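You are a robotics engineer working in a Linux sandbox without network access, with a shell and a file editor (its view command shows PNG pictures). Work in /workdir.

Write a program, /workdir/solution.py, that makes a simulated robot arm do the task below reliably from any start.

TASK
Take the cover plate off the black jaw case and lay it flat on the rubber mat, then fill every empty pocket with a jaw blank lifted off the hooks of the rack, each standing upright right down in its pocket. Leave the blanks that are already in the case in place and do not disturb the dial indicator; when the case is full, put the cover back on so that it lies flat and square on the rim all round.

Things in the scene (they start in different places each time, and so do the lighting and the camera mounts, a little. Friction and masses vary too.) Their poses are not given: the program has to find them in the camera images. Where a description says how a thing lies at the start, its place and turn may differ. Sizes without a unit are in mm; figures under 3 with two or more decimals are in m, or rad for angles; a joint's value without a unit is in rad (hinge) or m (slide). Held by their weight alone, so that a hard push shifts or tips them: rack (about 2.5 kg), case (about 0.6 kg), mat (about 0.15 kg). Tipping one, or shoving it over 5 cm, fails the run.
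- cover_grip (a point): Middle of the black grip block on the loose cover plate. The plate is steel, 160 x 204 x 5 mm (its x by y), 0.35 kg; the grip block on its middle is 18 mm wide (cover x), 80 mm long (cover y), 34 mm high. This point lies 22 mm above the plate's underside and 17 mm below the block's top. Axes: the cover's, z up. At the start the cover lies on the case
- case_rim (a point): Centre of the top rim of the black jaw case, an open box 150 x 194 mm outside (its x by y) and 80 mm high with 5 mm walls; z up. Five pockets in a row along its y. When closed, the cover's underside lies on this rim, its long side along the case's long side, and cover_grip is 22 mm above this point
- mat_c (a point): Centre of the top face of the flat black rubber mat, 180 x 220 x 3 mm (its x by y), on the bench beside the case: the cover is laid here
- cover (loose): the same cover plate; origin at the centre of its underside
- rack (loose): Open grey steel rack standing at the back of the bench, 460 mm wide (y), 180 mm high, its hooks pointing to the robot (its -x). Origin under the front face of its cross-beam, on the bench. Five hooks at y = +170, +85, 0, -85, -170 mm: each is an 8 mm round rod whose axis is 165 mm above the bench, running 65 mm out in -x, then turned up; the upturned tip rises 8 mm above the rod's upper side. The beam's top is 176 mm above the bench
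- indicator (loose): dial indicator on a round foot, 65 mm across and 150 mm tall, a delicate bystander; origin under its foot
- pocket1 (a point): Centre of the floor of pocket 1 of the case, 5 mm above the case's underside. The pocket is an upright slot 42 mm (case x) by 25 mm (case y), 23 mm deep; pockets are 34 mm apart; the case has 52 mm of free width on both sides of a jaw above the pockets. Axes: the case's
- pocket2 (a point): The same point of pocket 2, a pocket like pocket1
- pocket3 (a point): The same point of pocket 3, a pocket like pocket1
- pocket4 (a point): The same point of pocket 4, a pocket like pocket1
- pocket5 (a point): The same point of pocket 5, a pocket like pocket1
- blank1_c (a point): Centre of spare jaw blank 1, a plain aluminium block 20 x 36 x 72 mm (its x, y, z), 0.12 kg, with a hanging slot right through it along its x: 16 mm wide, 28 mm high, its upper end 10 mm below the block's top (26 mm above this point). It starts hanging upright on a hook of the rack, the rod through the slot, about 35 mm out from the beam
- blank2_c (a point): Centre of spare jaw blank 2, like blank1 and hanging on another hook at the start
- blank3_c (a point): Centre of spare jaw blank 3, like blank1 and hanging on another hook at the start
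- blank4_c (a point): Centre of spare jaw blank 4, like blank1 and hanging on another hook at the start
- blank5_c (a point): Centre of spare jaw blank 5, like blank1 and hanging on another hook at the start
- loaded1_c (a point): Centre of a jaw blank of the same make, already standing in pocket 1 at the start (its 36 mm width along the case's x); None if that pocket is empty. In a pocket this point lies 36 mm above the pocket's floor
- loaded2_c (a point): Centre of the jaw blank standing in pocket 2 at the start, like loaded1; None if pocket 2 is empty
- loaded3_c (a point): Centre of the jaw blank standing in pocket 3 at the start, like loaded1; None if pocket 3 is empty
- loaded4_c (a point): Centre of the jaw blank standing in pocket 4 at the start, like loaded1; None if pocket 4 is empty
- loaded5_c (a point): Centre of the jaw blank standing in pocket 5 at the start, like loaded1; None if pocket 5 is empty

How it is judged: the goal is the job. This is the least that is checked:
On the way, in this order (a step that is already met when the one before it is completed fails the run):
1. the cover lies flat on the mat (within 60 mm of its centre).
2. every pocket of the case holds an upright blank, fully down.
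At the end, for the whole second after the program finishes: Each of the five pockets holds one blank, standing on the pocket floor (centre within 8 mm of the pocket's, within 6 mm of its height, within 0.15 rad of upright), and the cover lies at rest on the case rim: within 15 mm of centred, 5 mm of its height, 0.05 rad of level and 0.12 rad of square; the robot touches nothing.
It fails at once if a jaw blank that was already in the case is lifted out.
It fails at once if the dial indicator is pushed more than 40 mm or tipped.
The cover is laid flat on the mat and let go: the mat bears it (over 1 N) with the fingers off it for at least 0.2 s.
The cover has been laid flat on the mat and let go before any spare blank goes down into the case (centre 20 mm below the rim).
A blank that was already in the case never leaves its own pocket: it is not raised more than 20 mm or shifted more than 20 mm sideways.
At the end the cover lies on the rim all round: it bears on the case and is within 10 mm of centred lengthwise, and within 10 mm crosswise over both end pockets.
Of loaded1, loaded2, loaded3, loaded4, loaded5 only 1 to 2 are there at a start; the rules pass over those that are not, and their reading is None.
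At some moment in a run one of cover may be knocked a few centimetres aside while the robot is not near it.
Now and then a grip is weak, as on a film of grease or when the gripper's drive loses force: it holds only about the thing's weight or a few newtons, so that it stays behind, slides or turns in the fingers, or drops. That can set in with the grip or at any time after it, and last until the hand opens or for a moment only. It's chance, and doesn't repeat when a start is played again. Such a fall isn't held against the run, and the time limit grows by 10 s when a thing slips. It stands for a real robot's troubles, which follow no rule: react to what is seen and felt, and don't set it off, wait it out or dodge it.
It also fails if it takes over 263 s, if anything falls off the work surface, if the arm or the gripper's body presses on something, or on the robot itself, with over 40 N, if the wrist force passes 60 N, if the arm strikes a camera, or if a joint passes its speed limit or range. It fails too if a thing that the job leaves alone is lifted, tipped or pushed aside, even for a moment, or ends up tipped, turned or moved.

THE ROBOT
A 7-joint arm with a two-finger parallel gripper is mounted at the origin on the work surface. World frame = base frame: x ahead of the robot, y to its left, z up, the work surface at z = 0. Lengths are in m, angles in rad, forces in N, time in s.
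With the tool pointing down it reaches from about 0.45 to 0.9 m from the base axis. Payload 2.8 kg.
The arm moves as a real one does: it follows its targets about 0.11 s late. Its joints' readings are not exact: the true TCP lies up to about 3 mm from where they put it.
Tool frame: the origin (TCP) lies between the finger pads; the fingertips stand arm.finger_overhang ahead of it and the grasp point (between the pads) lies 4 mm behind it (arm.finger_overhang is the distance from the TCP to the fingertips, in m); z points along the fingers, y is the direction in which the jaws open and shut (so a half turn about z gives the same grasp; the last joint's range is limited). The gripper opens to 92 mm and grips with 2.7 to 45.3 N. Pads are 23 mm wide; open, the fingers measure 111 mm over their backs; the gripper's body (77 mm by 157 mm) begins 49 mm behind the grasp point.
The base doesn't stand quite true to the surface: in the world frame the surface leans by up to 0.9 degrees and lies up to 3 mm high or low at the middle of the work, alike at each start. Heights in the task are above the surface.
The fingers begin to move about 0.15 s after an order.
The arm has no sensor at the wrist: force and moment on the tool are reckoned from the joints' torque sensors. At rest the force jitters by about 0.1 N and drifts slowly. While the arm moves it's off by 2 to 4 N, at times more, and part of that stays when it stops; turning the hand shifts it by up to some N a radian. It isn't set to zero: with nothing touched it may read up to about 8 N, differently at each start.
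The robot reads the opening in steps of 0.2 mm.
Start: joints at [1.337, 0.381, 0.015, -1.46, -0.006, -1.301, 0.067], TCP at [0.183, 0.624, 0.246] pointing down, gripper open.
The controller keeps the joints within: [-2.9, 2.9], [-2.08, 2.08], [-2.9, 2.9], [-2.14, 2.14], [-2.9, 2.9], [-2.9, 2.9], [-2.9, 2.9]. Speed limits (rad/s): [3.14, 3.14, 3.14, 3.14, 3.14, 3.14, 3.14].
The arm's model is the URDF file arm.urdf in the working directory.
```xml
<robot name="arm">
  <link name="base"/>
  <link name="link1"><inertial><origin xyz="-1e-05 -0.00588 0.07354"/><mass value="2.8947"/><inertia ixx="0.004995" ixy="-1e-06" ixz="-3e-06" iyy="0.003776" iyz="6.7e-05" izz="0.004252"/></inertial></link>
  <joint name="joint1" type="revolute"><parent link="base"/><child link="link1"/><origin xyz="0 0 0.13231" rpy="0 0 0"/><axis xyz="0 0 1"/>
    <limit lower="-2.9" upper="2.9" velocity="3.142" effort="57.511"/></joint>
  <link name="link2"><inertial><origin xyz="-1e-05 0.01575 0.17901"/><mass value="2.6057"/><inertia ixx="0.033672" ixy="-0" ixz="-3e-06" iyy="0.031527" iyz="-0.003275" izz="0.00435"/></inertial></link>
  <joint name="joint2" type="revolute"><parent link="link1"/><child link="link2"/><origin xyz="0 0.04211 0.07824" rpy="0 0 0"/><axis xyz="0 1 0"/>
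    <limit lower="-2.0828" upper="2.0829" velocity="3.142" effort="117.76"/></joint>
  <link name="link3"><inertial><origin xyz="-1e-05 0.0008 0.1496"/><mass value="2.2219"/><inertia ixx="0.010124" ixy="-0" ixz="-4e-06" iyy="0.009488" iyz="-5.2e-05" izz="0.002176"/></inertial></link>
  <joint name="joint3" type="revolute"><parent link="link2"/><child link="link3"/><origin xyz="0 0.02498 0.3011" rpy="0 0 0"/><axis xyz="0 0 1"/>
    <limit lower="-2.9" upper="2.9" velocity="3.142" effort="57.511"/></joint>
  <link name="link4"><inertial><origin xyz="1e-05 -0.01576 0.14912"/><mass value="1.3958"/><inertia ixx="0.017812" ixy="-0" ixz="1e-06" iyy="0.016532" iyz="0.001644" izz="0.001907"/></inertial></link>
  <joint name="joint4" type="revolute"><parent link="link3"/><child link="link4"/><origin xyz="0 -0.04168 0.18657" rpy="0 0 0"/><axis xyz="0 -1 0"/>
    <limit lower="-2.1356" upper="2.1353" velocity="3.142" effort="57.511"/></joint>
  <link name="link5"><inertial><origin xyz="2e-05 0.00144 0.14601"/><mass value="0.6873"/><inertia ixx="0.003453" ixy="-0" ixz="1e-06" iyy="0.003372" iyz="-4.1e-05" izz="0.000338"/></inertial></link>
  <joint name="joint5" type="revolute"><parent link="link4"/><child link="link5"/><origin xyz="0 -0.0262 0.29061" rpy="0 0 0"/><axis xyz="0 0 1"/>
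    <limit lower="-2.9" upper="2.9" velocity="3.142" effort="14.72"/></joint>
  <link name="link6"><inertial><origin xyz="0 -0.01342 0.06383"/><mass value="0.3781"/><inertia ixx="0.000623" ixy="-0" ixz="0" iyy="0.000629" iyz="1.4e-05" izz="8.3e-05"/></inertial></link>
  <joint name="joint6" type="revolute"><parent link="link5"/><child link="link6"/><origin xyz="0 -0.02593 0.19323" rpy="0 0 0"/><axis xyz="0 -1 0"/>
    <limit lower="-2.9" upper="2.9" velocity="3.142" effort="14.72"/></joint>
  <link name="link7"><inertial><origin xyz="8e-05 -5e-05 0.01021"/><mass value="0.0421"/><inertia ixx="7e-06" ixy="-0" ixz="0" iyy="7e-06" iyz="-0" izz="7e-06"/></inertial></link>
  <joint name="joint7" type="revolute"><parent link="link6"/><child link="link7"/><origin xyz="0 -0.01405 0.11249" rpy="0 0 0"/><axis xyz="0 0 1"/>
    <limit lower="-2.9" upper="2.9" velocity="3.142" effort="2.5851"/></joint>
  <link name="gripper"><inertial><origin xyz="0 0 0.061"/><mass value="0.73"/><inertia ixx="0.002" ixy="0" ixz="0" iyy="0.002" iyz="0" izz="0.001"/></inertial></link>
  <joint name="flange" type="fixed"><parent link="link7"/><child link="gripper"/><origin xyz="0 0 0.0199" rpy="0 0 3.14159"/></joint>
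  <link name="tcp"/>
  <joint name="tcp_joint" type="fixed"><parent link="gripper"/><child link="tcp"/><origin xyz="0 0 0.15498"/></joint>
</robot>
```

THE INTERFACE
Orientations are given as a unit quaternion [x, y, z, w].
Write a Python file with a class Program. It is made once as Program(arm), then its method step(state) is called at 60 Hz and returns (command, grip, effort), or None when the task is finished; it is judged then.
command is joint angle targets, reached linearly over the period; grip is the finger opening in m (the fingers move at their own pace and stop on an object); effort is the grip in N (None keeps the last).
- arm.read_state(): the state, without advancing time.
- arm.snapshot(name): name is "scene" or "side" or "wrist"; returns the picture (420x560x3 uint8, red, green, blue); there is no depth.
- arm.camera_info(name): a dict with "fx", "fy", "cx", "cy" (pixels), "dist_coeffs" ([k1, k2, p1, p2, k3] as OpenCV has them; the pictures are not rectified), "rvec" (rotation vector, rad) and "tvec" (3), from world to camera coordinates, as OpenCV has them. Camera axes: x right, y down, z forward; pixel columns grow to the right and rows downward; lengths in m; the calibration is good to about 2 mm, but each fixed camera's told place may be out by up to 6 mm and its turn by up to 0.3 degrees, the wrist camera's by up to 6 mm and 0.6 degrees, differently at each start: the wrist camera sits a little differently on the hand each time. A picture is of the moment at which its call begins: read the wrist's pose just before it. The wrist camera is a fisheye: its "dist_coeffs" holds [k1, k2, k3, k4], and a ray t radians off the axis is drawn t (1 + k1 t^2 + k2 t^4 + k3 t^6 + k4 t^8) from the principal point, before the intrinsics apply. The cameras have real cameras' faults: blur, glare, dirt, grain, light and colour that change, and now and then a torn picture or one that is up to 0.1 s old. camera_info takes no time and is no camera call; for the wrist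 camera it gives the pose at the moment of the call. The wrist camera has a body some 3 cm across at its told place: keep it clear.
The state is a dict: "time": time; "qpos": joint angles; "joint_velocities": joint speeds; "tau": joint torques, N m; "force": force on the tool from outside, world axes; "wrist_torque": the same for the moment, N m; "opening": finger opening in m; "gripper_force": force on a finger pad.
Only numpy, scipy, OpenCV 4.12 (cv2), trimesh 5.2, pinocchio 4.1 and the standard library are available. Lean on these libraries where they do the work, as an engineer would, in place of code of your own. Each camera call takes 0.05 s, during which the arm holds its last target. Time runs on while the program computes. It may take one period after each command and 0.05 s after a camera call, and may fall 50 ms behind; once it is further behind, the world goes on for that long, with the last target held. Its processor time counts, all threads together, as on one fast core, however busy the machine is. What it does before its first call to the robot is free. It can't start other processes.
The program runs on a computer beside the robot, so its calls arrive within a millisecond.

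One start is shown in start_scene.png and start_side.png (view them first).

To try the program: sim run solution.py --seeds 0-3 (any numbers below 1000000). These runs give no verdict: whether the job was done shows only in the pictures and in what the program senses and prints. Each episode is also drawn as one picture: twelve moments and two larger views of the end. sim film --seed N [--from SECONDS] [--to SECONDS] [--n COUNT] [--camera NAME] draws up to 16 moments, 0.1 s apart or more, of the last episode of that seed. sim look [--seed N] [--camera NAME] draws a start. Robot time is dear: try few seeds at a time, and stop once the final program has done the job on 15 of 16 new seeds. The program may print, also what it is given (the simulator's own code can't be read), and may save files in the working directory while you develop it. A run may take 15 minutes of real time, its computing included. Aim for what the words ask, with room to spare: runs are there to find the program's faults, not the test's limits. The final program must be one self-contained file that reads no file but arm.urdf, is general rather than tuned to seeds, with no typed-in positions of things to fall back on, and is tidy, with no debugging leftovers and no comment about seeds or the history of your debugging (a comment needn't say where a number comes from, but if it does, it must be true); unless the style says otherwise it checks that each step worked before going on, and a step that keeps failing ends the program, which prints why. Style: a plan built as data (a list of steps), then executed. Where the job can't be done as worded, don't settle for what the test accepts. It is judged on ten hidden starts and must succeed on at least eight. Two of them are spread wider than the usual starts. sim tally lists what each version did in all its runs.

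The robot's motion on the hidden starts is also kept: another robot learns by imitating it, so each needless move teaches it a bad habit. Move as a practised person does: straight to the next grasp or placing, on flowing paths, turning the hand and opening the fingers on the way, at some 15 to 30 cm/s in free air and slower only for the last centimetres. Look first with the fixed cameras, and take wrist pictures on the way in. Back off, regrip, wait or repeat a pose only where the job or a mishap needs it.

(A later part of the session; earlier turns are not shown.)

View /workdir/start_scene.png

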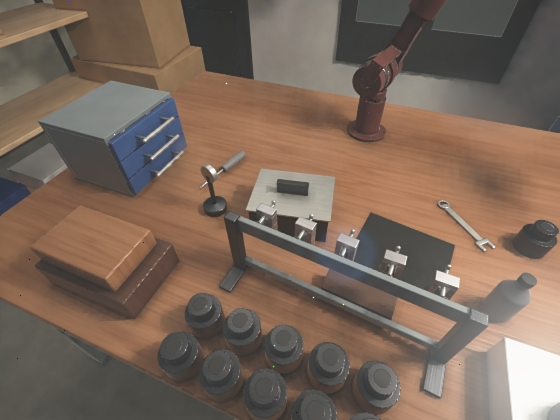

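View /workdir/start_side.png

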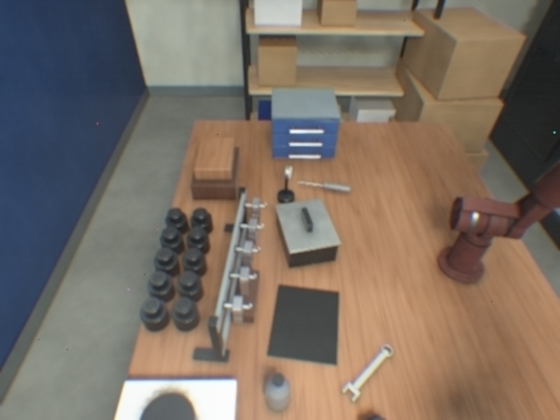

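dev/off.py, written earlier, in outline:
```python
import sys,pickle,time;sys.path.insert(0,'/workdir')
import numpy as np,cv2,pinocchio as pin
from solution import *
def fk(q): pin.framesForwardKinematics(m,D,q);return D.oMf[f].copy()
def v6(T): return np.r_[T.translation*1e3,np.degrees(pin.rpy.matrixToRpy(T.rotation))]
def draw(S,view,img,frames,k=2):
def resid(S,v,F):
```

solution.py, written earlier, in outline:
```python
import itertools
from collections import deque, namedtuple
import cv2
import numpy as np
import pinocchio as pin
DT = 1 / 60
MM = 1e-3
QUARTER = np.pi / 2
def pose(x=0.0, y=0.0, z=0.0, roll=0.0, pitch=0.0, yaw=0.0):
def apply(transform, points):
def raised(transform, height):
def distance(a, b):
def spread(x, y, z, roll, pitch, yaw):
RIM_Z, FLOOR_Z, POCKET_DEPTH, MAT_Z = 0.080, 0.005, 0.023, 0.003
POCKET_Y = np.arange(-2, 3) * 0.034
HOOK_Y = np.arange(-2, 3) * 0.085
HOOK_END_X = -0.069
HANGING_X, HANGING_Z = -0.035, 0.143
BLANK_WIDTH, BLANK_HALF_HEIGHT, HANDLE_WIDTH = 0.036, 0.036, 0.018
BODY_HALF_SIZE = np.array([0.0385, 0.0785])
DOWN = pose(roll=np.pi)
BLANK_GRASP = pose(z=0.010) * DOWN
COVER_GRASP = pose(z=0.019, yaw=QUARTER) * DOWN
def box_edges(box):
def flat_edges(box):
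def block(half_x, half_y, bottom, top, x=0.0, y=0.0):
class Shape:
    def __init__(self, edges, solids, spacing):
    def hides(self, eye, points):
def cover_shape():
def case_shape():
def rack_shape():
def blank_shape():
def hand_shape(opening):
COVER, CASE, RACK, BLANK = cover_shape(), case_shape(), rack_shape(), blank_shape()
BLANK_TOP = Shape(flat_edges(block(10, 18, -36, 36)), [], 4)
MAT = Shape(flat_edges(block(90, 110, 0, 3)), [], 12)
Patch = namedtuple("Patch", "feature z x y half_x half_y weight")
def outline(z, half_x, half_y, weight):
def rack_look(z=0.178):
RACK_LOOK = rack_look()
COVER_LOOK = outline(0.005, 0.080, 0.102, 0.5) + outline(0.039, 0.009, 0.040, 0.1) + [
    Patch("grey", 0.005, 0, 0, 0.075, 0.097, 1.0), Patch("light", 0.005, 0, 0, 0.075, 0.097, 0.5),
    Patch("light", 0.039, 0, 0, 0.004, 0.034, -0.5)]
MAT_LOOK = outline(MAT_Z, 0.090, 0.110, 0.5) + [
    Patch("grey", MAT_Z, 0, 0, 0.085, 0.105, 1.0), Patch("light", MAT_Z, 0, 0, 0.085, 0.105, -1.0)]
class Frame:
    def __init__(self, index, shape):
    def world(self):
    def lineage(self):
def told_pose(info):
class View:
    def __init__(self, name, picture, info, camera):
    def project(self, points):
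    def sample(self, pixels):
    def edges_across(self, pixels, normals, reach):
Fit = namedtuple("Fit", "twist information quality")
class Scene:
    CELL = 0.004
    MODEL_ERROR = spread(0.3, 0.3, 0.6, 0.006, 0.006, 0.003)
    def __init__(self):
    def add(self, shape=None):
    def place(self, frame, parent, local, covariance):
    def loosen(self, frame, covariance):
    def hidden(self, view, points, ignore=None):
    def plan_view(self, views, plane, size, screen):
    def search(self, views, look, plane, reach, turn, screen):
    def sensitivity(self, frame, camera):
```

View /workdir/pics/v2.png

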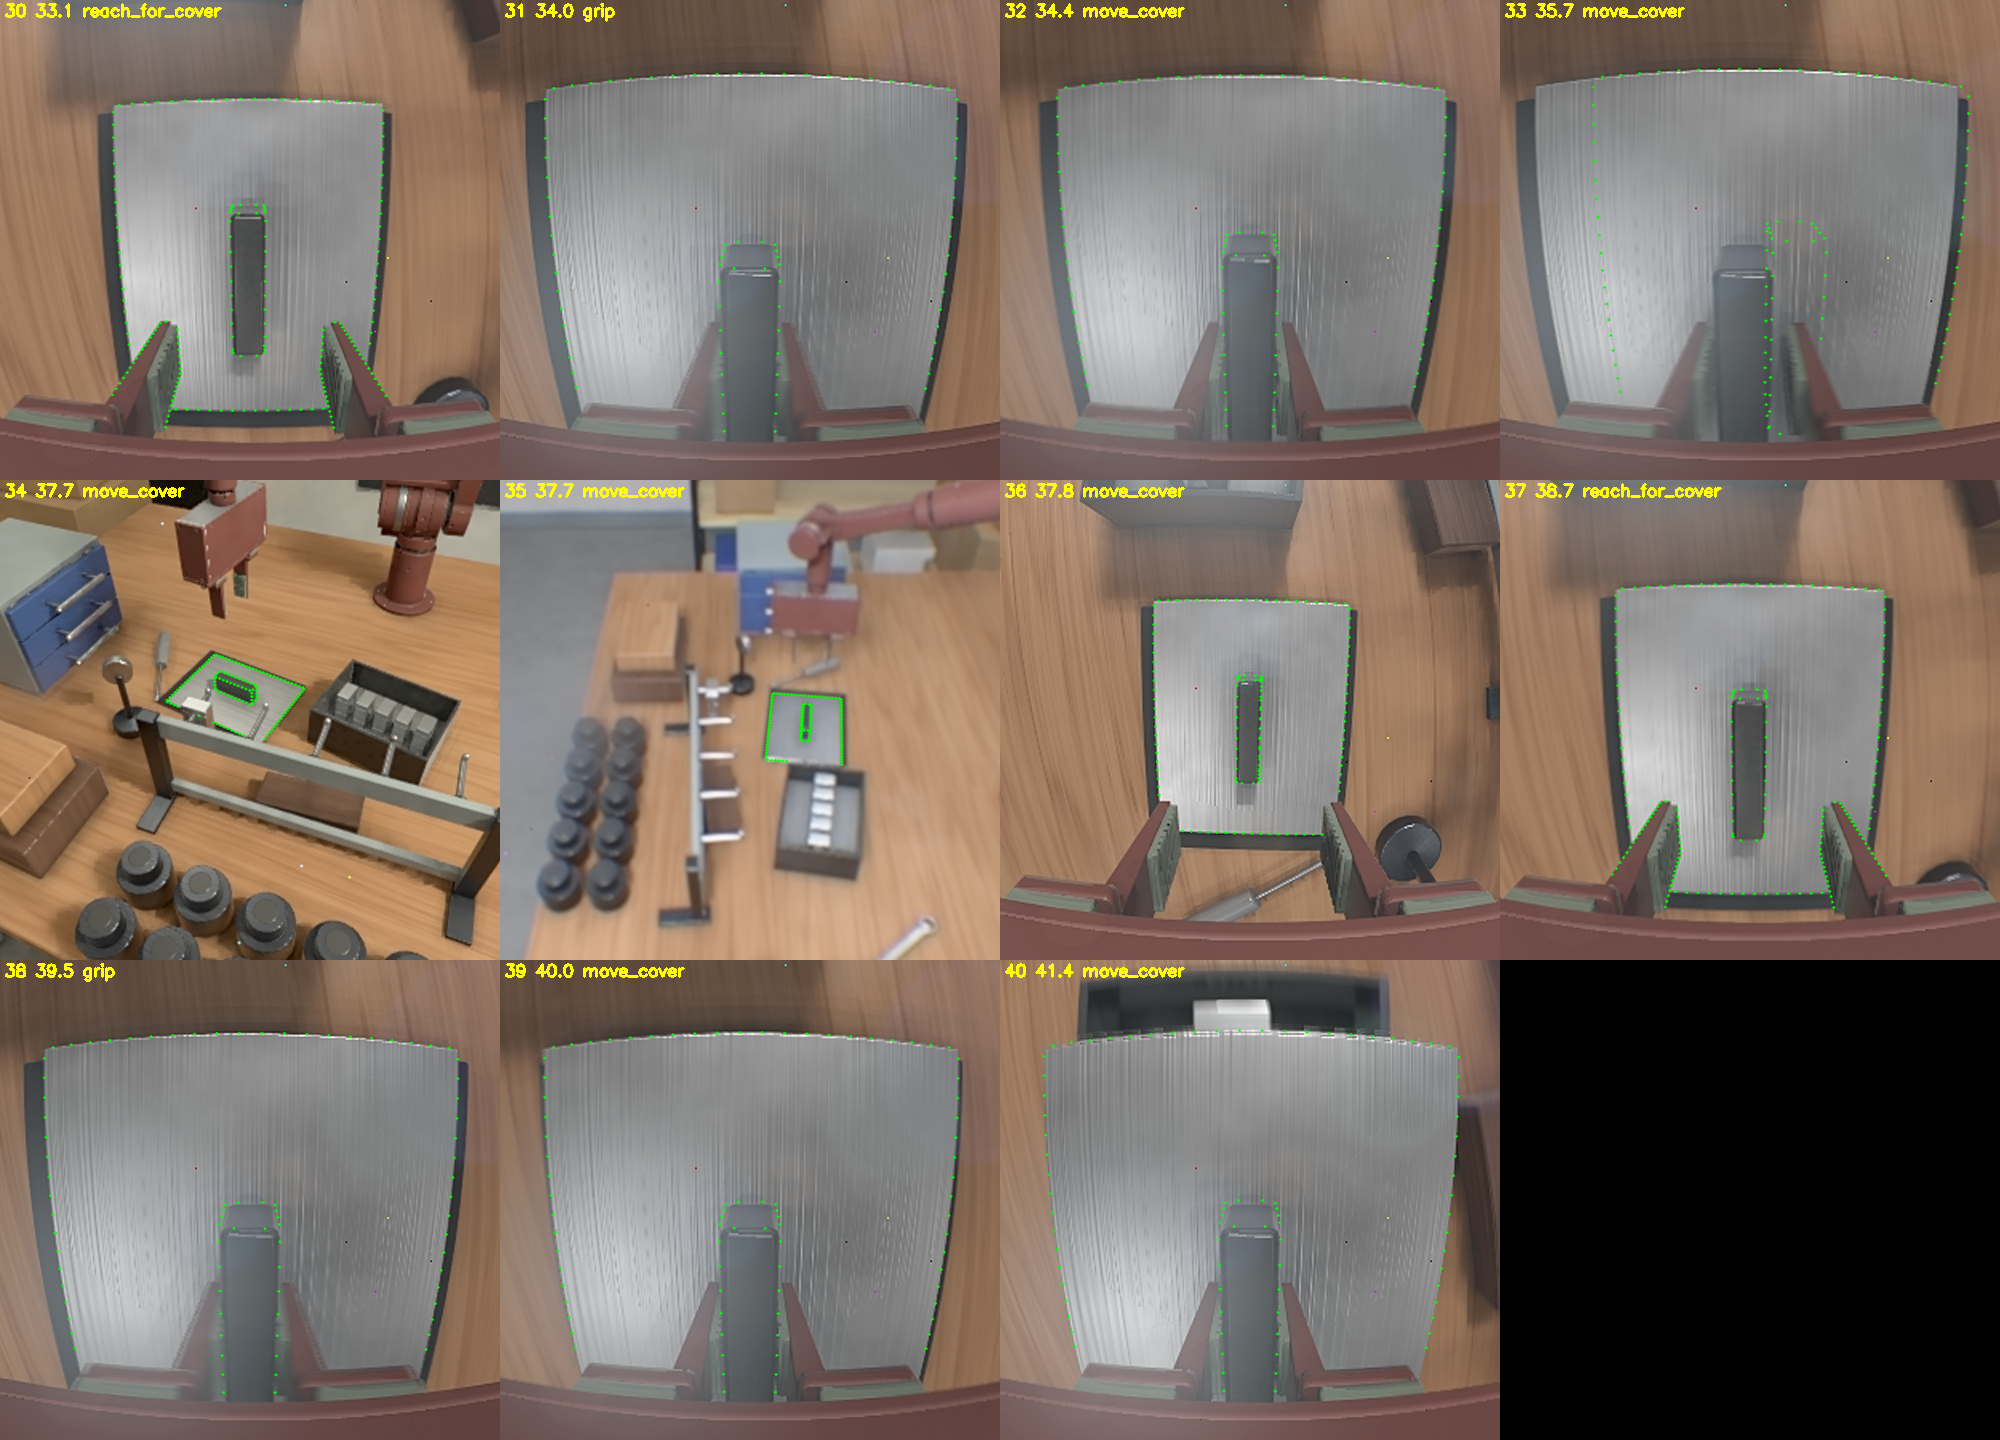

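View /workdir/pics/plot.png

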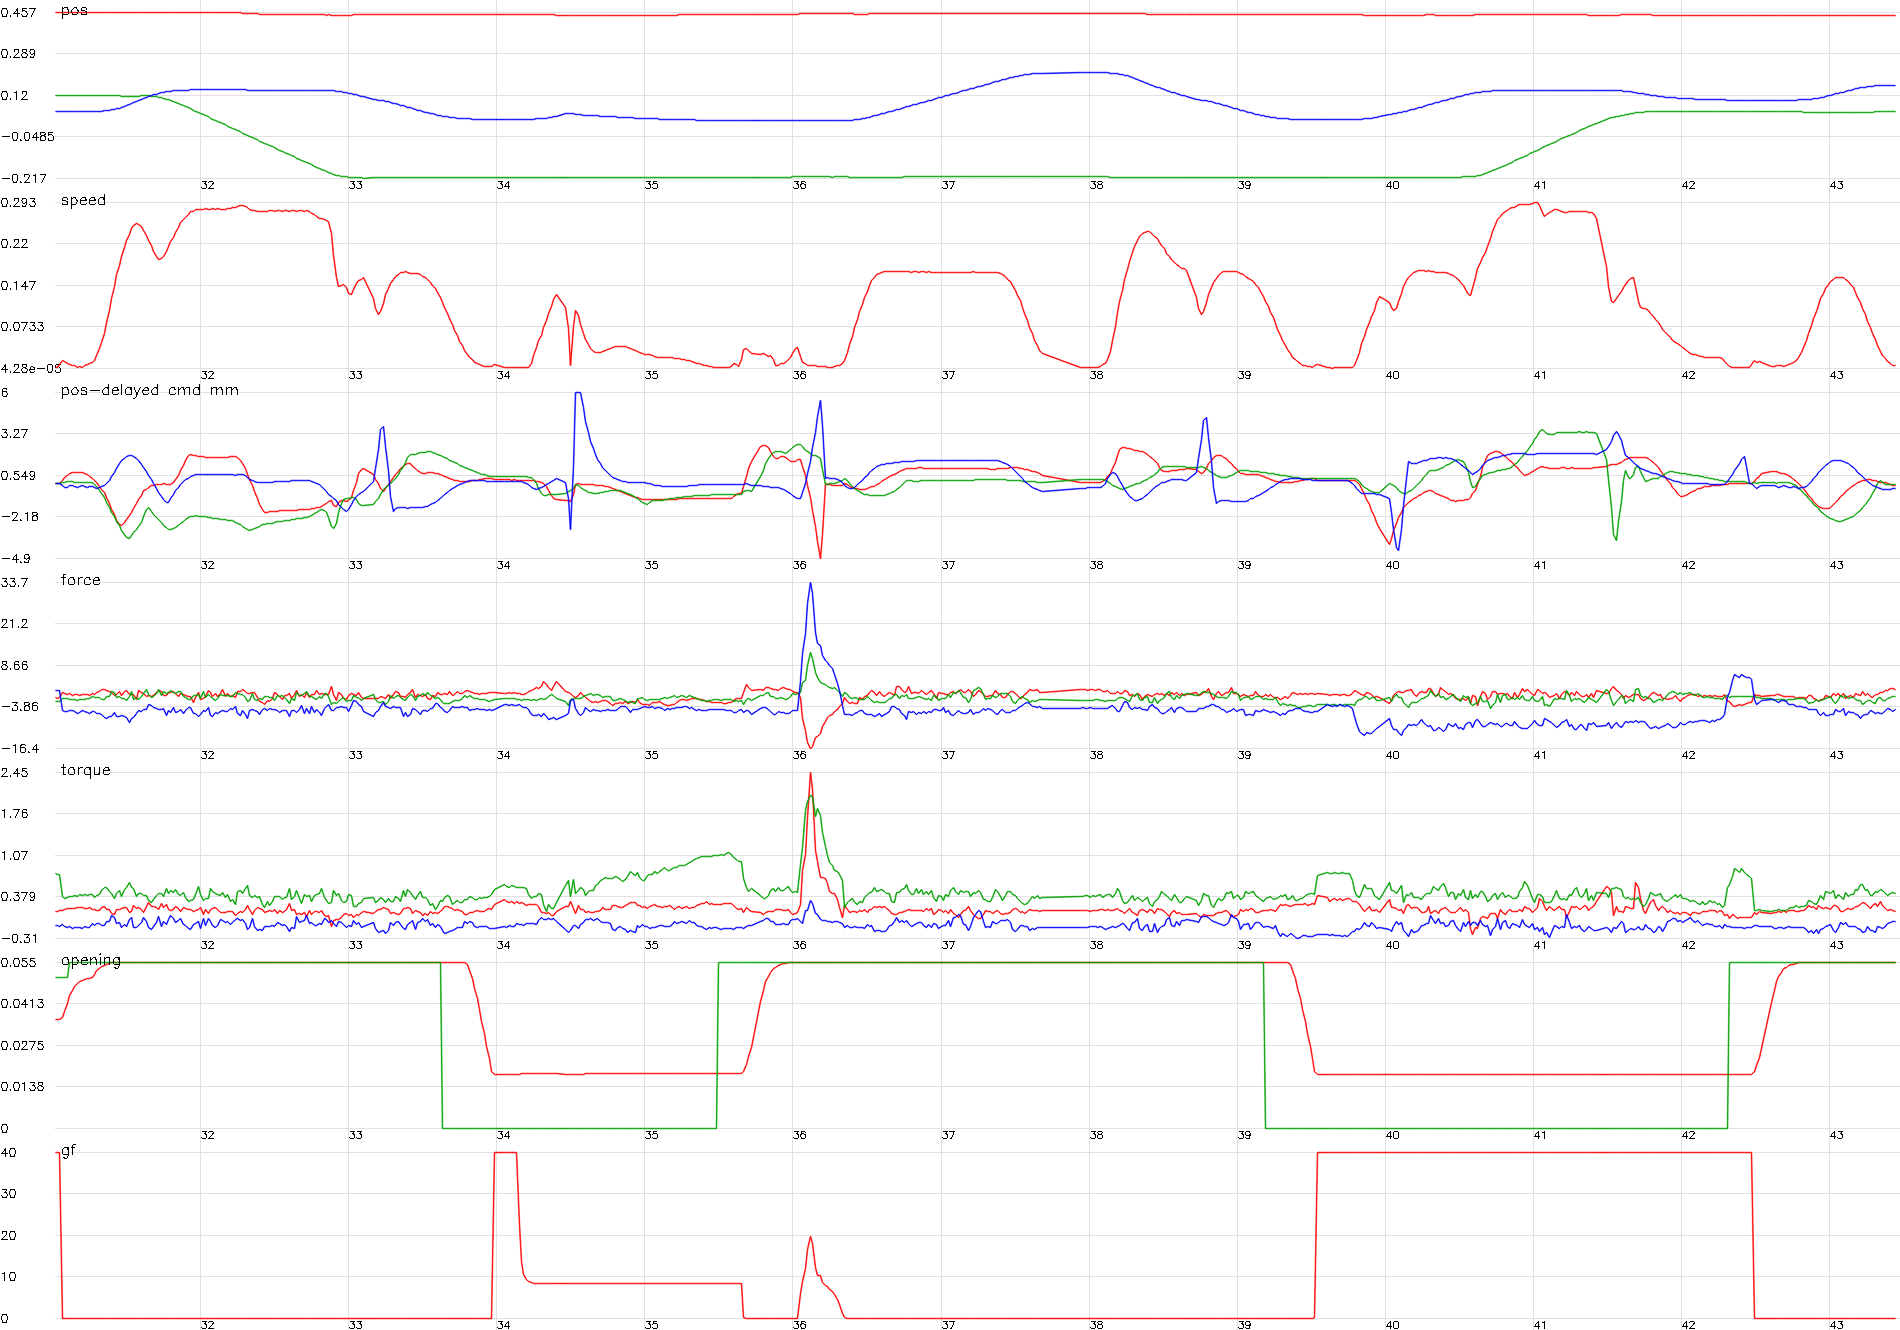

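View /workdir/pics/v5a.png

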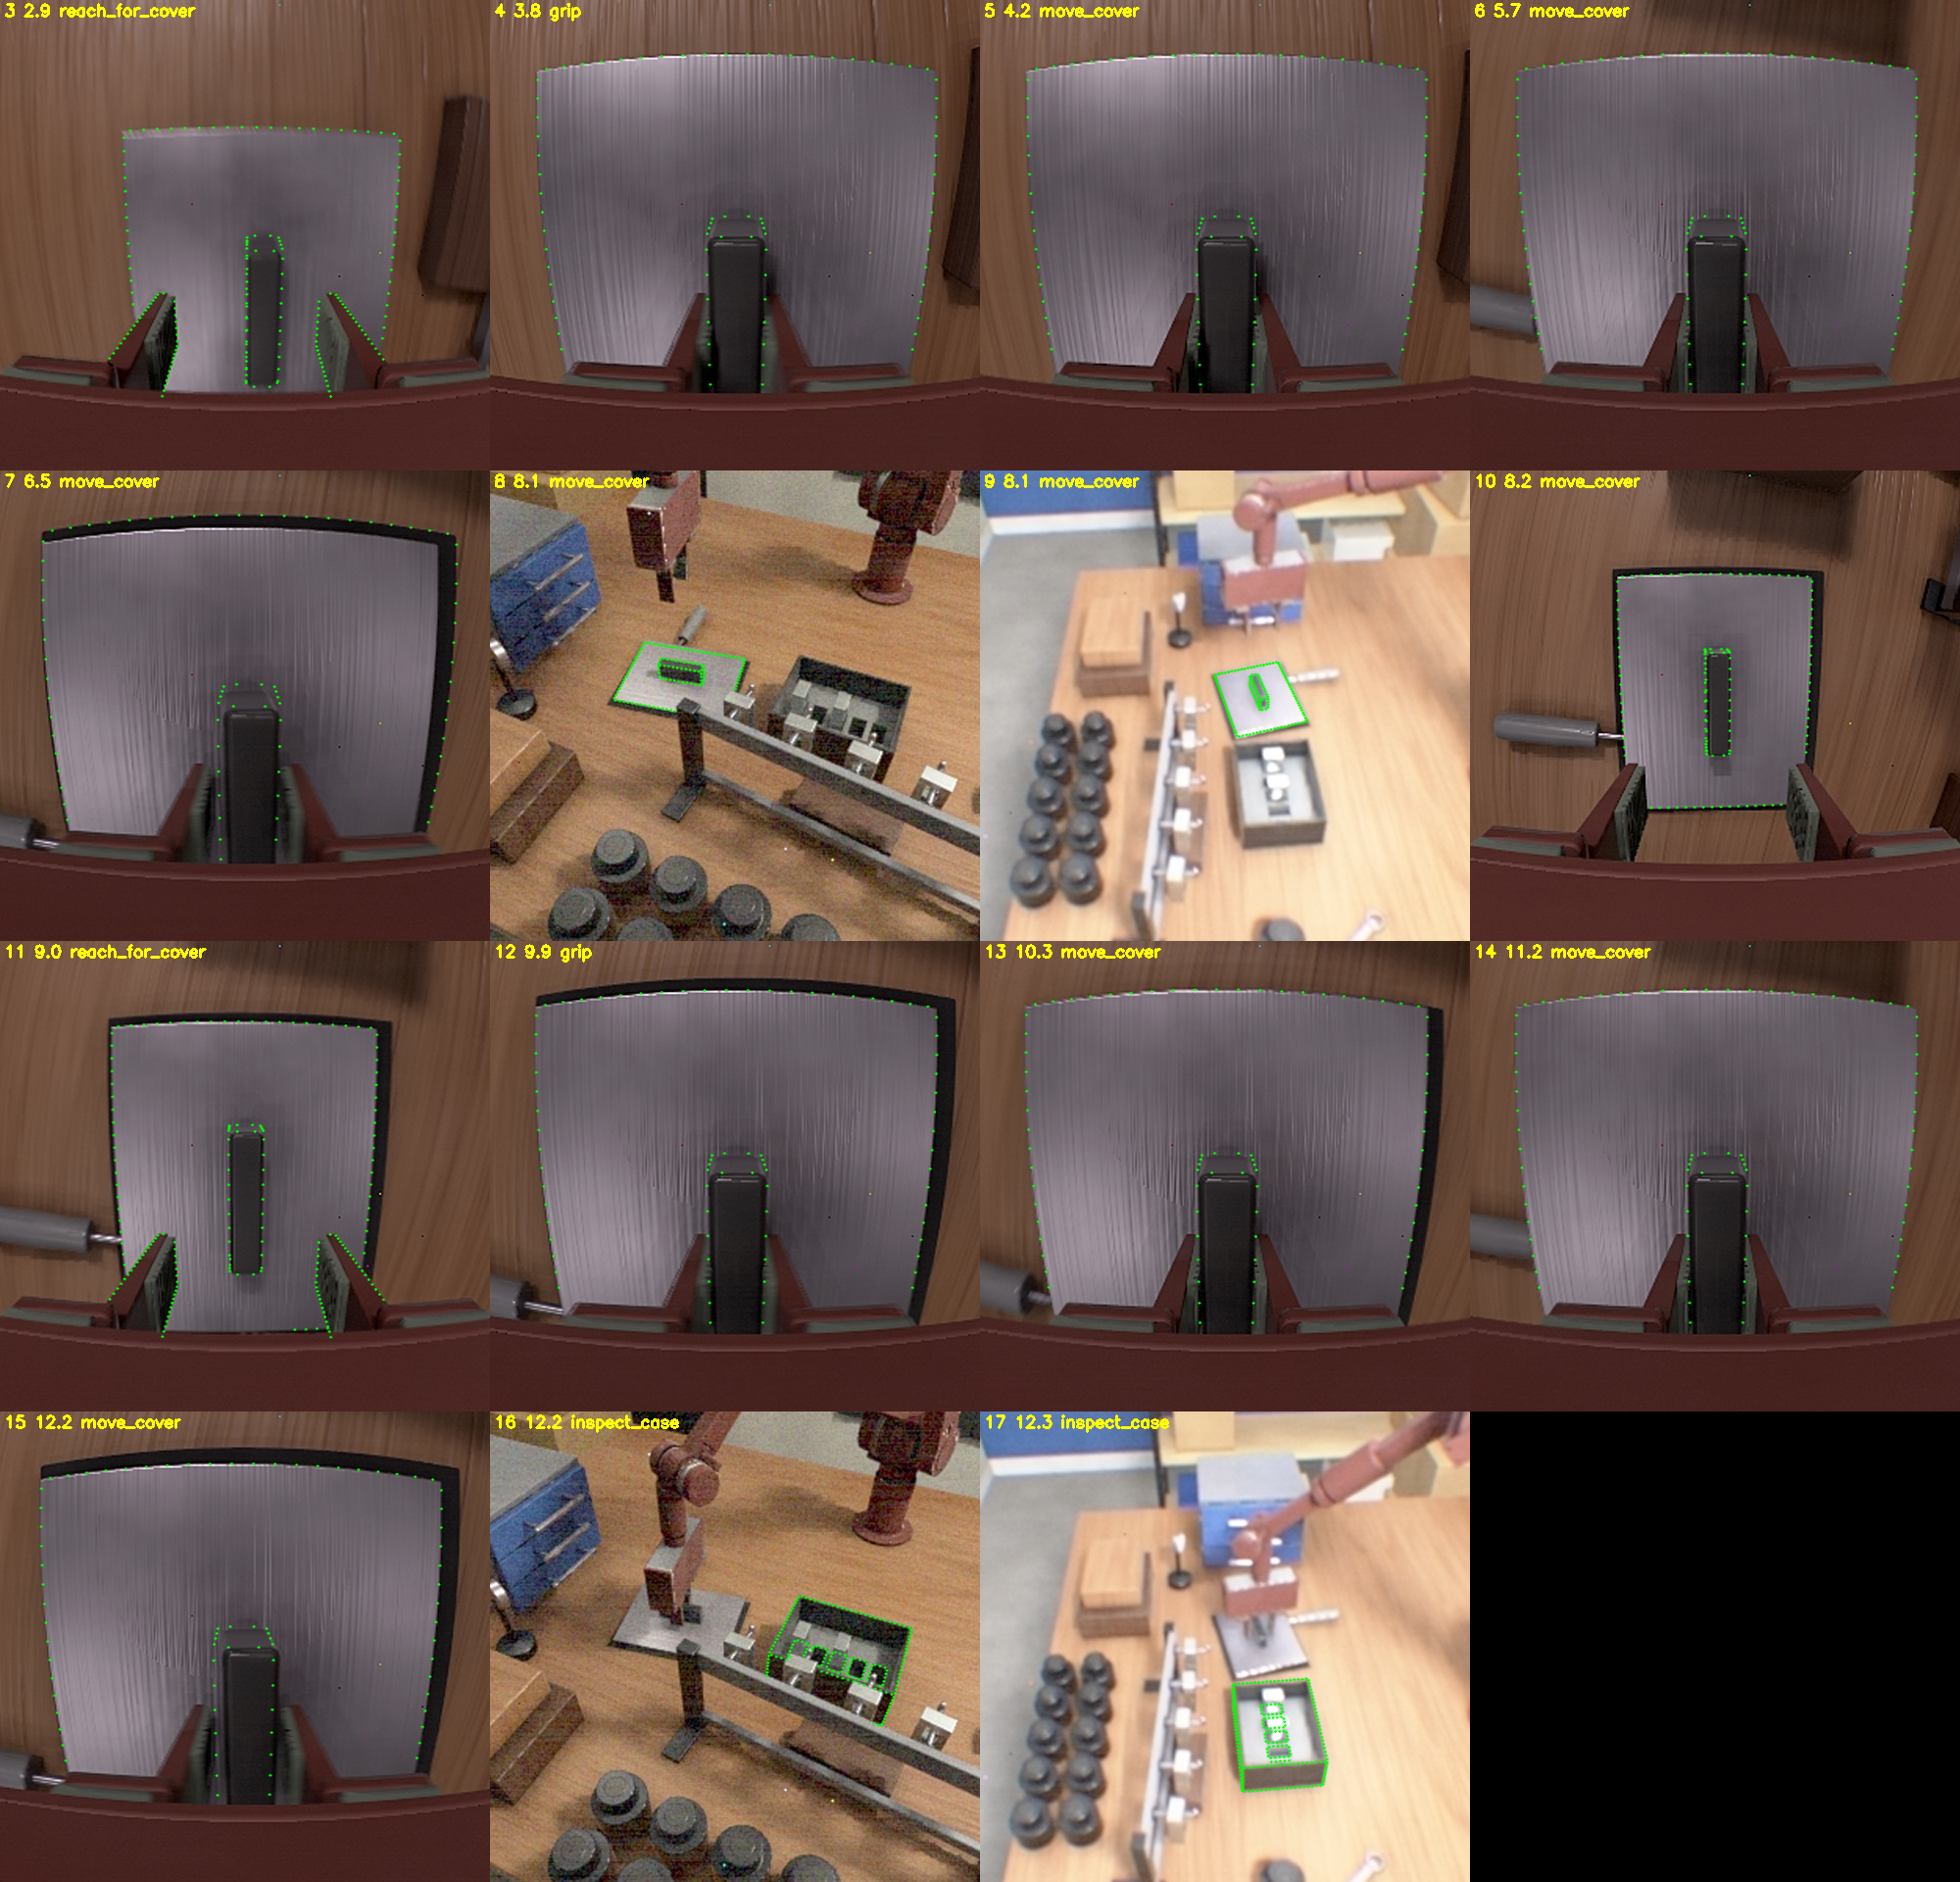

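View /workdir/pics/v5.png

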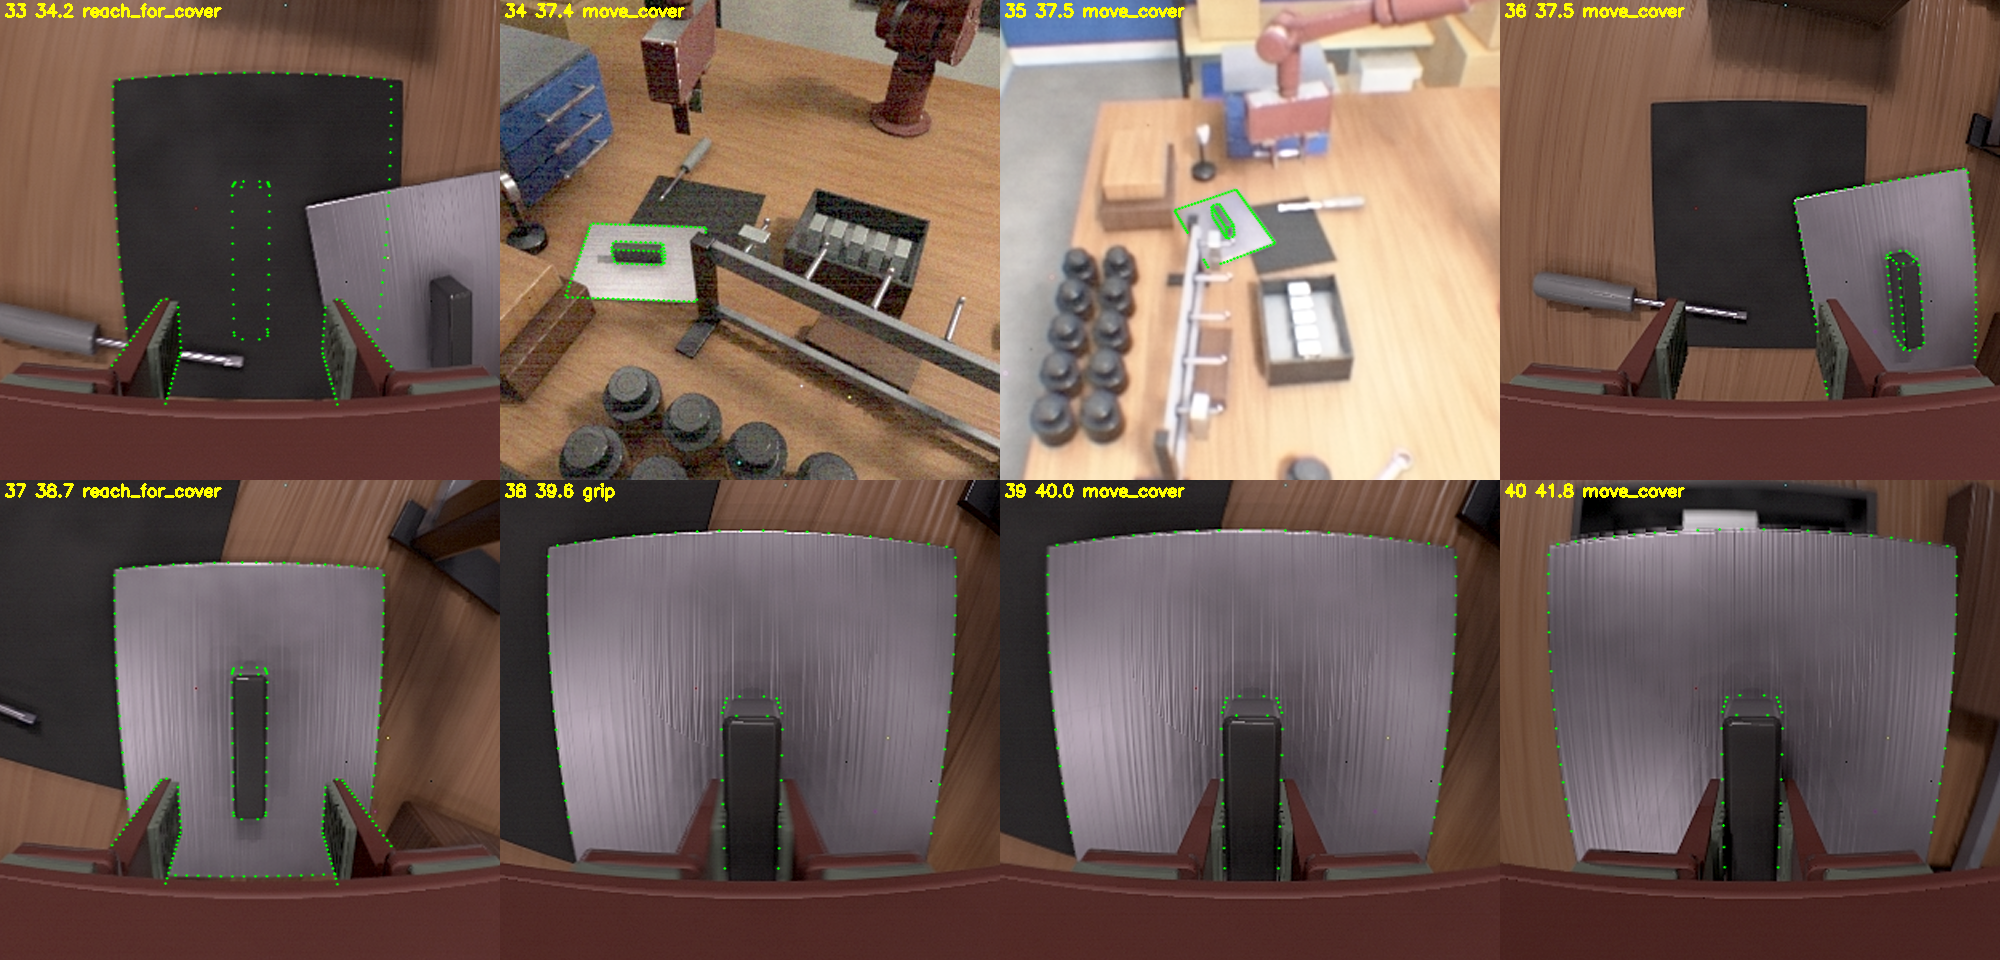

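```bash
cd /workdir; cat > dev/stat.py <<'E'
import sys,pickle,numpy as np
for sd in sys.argv[1:]:
    d=pickle.load(open(f'data/r{sd}.pkl','rb'));L=d['log'];t=np.array([l['st']['time'] for l in L]);gf=np.array([l['st']['gripper_force'] for l in L]);h=np.array([l['held'] or 0 for l in L])
    out=[]
    e=np.flatnonzero(np.diff((h>0).astype(int)))
    for a,b in zip(e[::2],e[1::2]):
        w=np.flatnonzero(gf[a+2:b]<30)+a+2
        if len(w): out.append('%s t=%.1f hold %.1f weak %.2f..%.2f min %.0f'%('cover' if h[a+1]<.02 else 'blank',t[a],t[b]-t[a],t[w[0]]-t[a],t[w[-1]]-t[a],gf[w].min()))
    v=np.abs([l['st']['joint_velocities'] for l in L]);i=np.unravel_index(v.argmax(),v.shape)
    q=np.abs([l['q'] for l in L]).max(0)
    ev=[n for n in d['notes'] if n[1]=='pockets']
    print(sd,out,'vmax j%d %.2f at %.1f'%(i[1]+1,v.max(),t[i[0]]),'q3,4,7',q[[2,3,6]].round(2),'\n    ',np.round(np.sum([n[3] for n in ev[:2]],0),1),[np.round(n[3],1).tolist() for n in ev[2:4]])
E
mv dev/stat.py dev/wstat.py; python3 dev/wstat.py 1 2 3 4 5 6 7 8
cat > dev/clut.py <<'E'
import sys;sys.path.insert(0,'dev')
from off import *
import solution
class A:
    def __init__(s,d):s.d=d
    def read_state(s):return s.d['state']
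    def camera_info(s,n):return s.d['info'][n]
    def snapshot(s,n):return s.d['img'][n][0]
rows=[]
for sd in range(24):
    P=Program(A(pickle.load(open(f'data/s{sd}.pkl','rb'))));list(P.survey(False));S=P.scene;row=[]
    x,y=np.meshgrid(np.arange(-50,51)*.003,np.arange(-60,61)*.003);G=apply(P.mat.world,np.c_[x.ravel(),y.ravel(),np.full(x.size,.005)])
    for n in('scene','side'):
        v=P.look(n);px,_,ok=v.project(apply(v.camera.world.inverse(),G));ok&=~S.hidden(v,G)
        im=v.sample(px.reshape(*x.shape,2));im=255*(im/im.max())**.7;im[~ok.reshape(x.shape)]=(0,0,120);row.append(im.astype(np.uint8))
    rows.append(np.hstack(row))
cv2.imwrite('pics/z1.png',cv2.resize(np.vstack([np.hstack(rows[i:i+4]) for i in range(0,24,4)]),None,fx=2.2,fy=2.2)[...,::-1])
E
python3 dev/clut.py
```

View /workdir/pics/z1.png

```text
1 [] vmax j7 2.28 at 17.3 q3,4,7 [0.02 2.09 1.9 ] 
     [ 2.2 -2.2 -1.8  3.2 -2.6] [[0.0, 0.0, -0.5, 1.2, -1.2], [0.0, 0.0, 0.0, 1.2, -1.2]]
2 ['blank t=15.1 hold 3.3 weak 0.22..0.40 min 7', 'cover t=34.0 hold 1.5 weak 0.18..1.50 min 8'] vmax j7 1.97 at 14.0 q3,4,7 [0.59 2.1  2.17] 
     [-2.  -1.8  2.2 -1.2 -2.3] [[0.0, -1.1, 0.9, -1.2, -0.7], [0.0, 0.0, 0.9, -1.2, -1.2]]
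3 ['cover t=5.1 hold 1.5 weak 0.22..1.48 min 11'] vmax j7 2.21 at 26.3 q3,4,7 [0.43 2.09 1.8 ] 
     [ 1.   1.3 -1.6 -1.4 -1.6] [[0.0, 0.0, 0.0, -1.2, -1.2], [0.0, 0.0, 0.0, 0.0, -1.2]]
4 [] vmax j7 2.27 at 7.1 q3,4,7 [0.73 2.1  2.16] 
     [-1.5 -0.8  3.2  3.2 -1.9] [[0.0, 0.0, 1.2, 1.2, -0.4], [0.0, 0.0, 1.2, 1.2, -1.2]]
5 ['cover t=39.6 hold 3.3 weak 3.08..3.32 min 25'] vmax j7 2.22 at 13.4 q3,4,7 [0.13 2.08 2.42] 
     [ 2.7 -0.9  1.8 -1.4 -1.8] [[0.0, 0.0, 1.1, -1.2, -1.2], [0.0, 0.0, 0.0, 0.0, -1.2]]
6 [] vmax j7 2.69 at 8.2 q3,4,7 [0.02 2.07 2.07] 
     [-1.3 -1.8  3.2 -1.6 -2.4] [[0.0, 0.1, 1.2, -1.2, -0.6], [0.0, 0.0, 1.2, -1.2, -1.2]]
7 [] vmax j7 2.27 at 21.1 q3,4,7 [1.33 2.12 2.46] 
     [-2.1 -1.1 -0.7 -1.5  2.6] [[0.0, 0.2, -1.2, -1.2, 1.2], [0.0, 0.0, 0.1, -1.2, 1.2]]
8 ['blank t=9.0 hold 3.6 weak 0.73..0.83 min 8'] vmax j7 2.34 at 7.5 q3,4,7 [0.28 2.11 1.91] 
     [-2.5 -1.9 -1.5  2.3  2.4] [[0.0, -0.7, -1.2, 1.2, 1.2], [0.0, 0.0, -0.9, 1.2, 1.2]]
```

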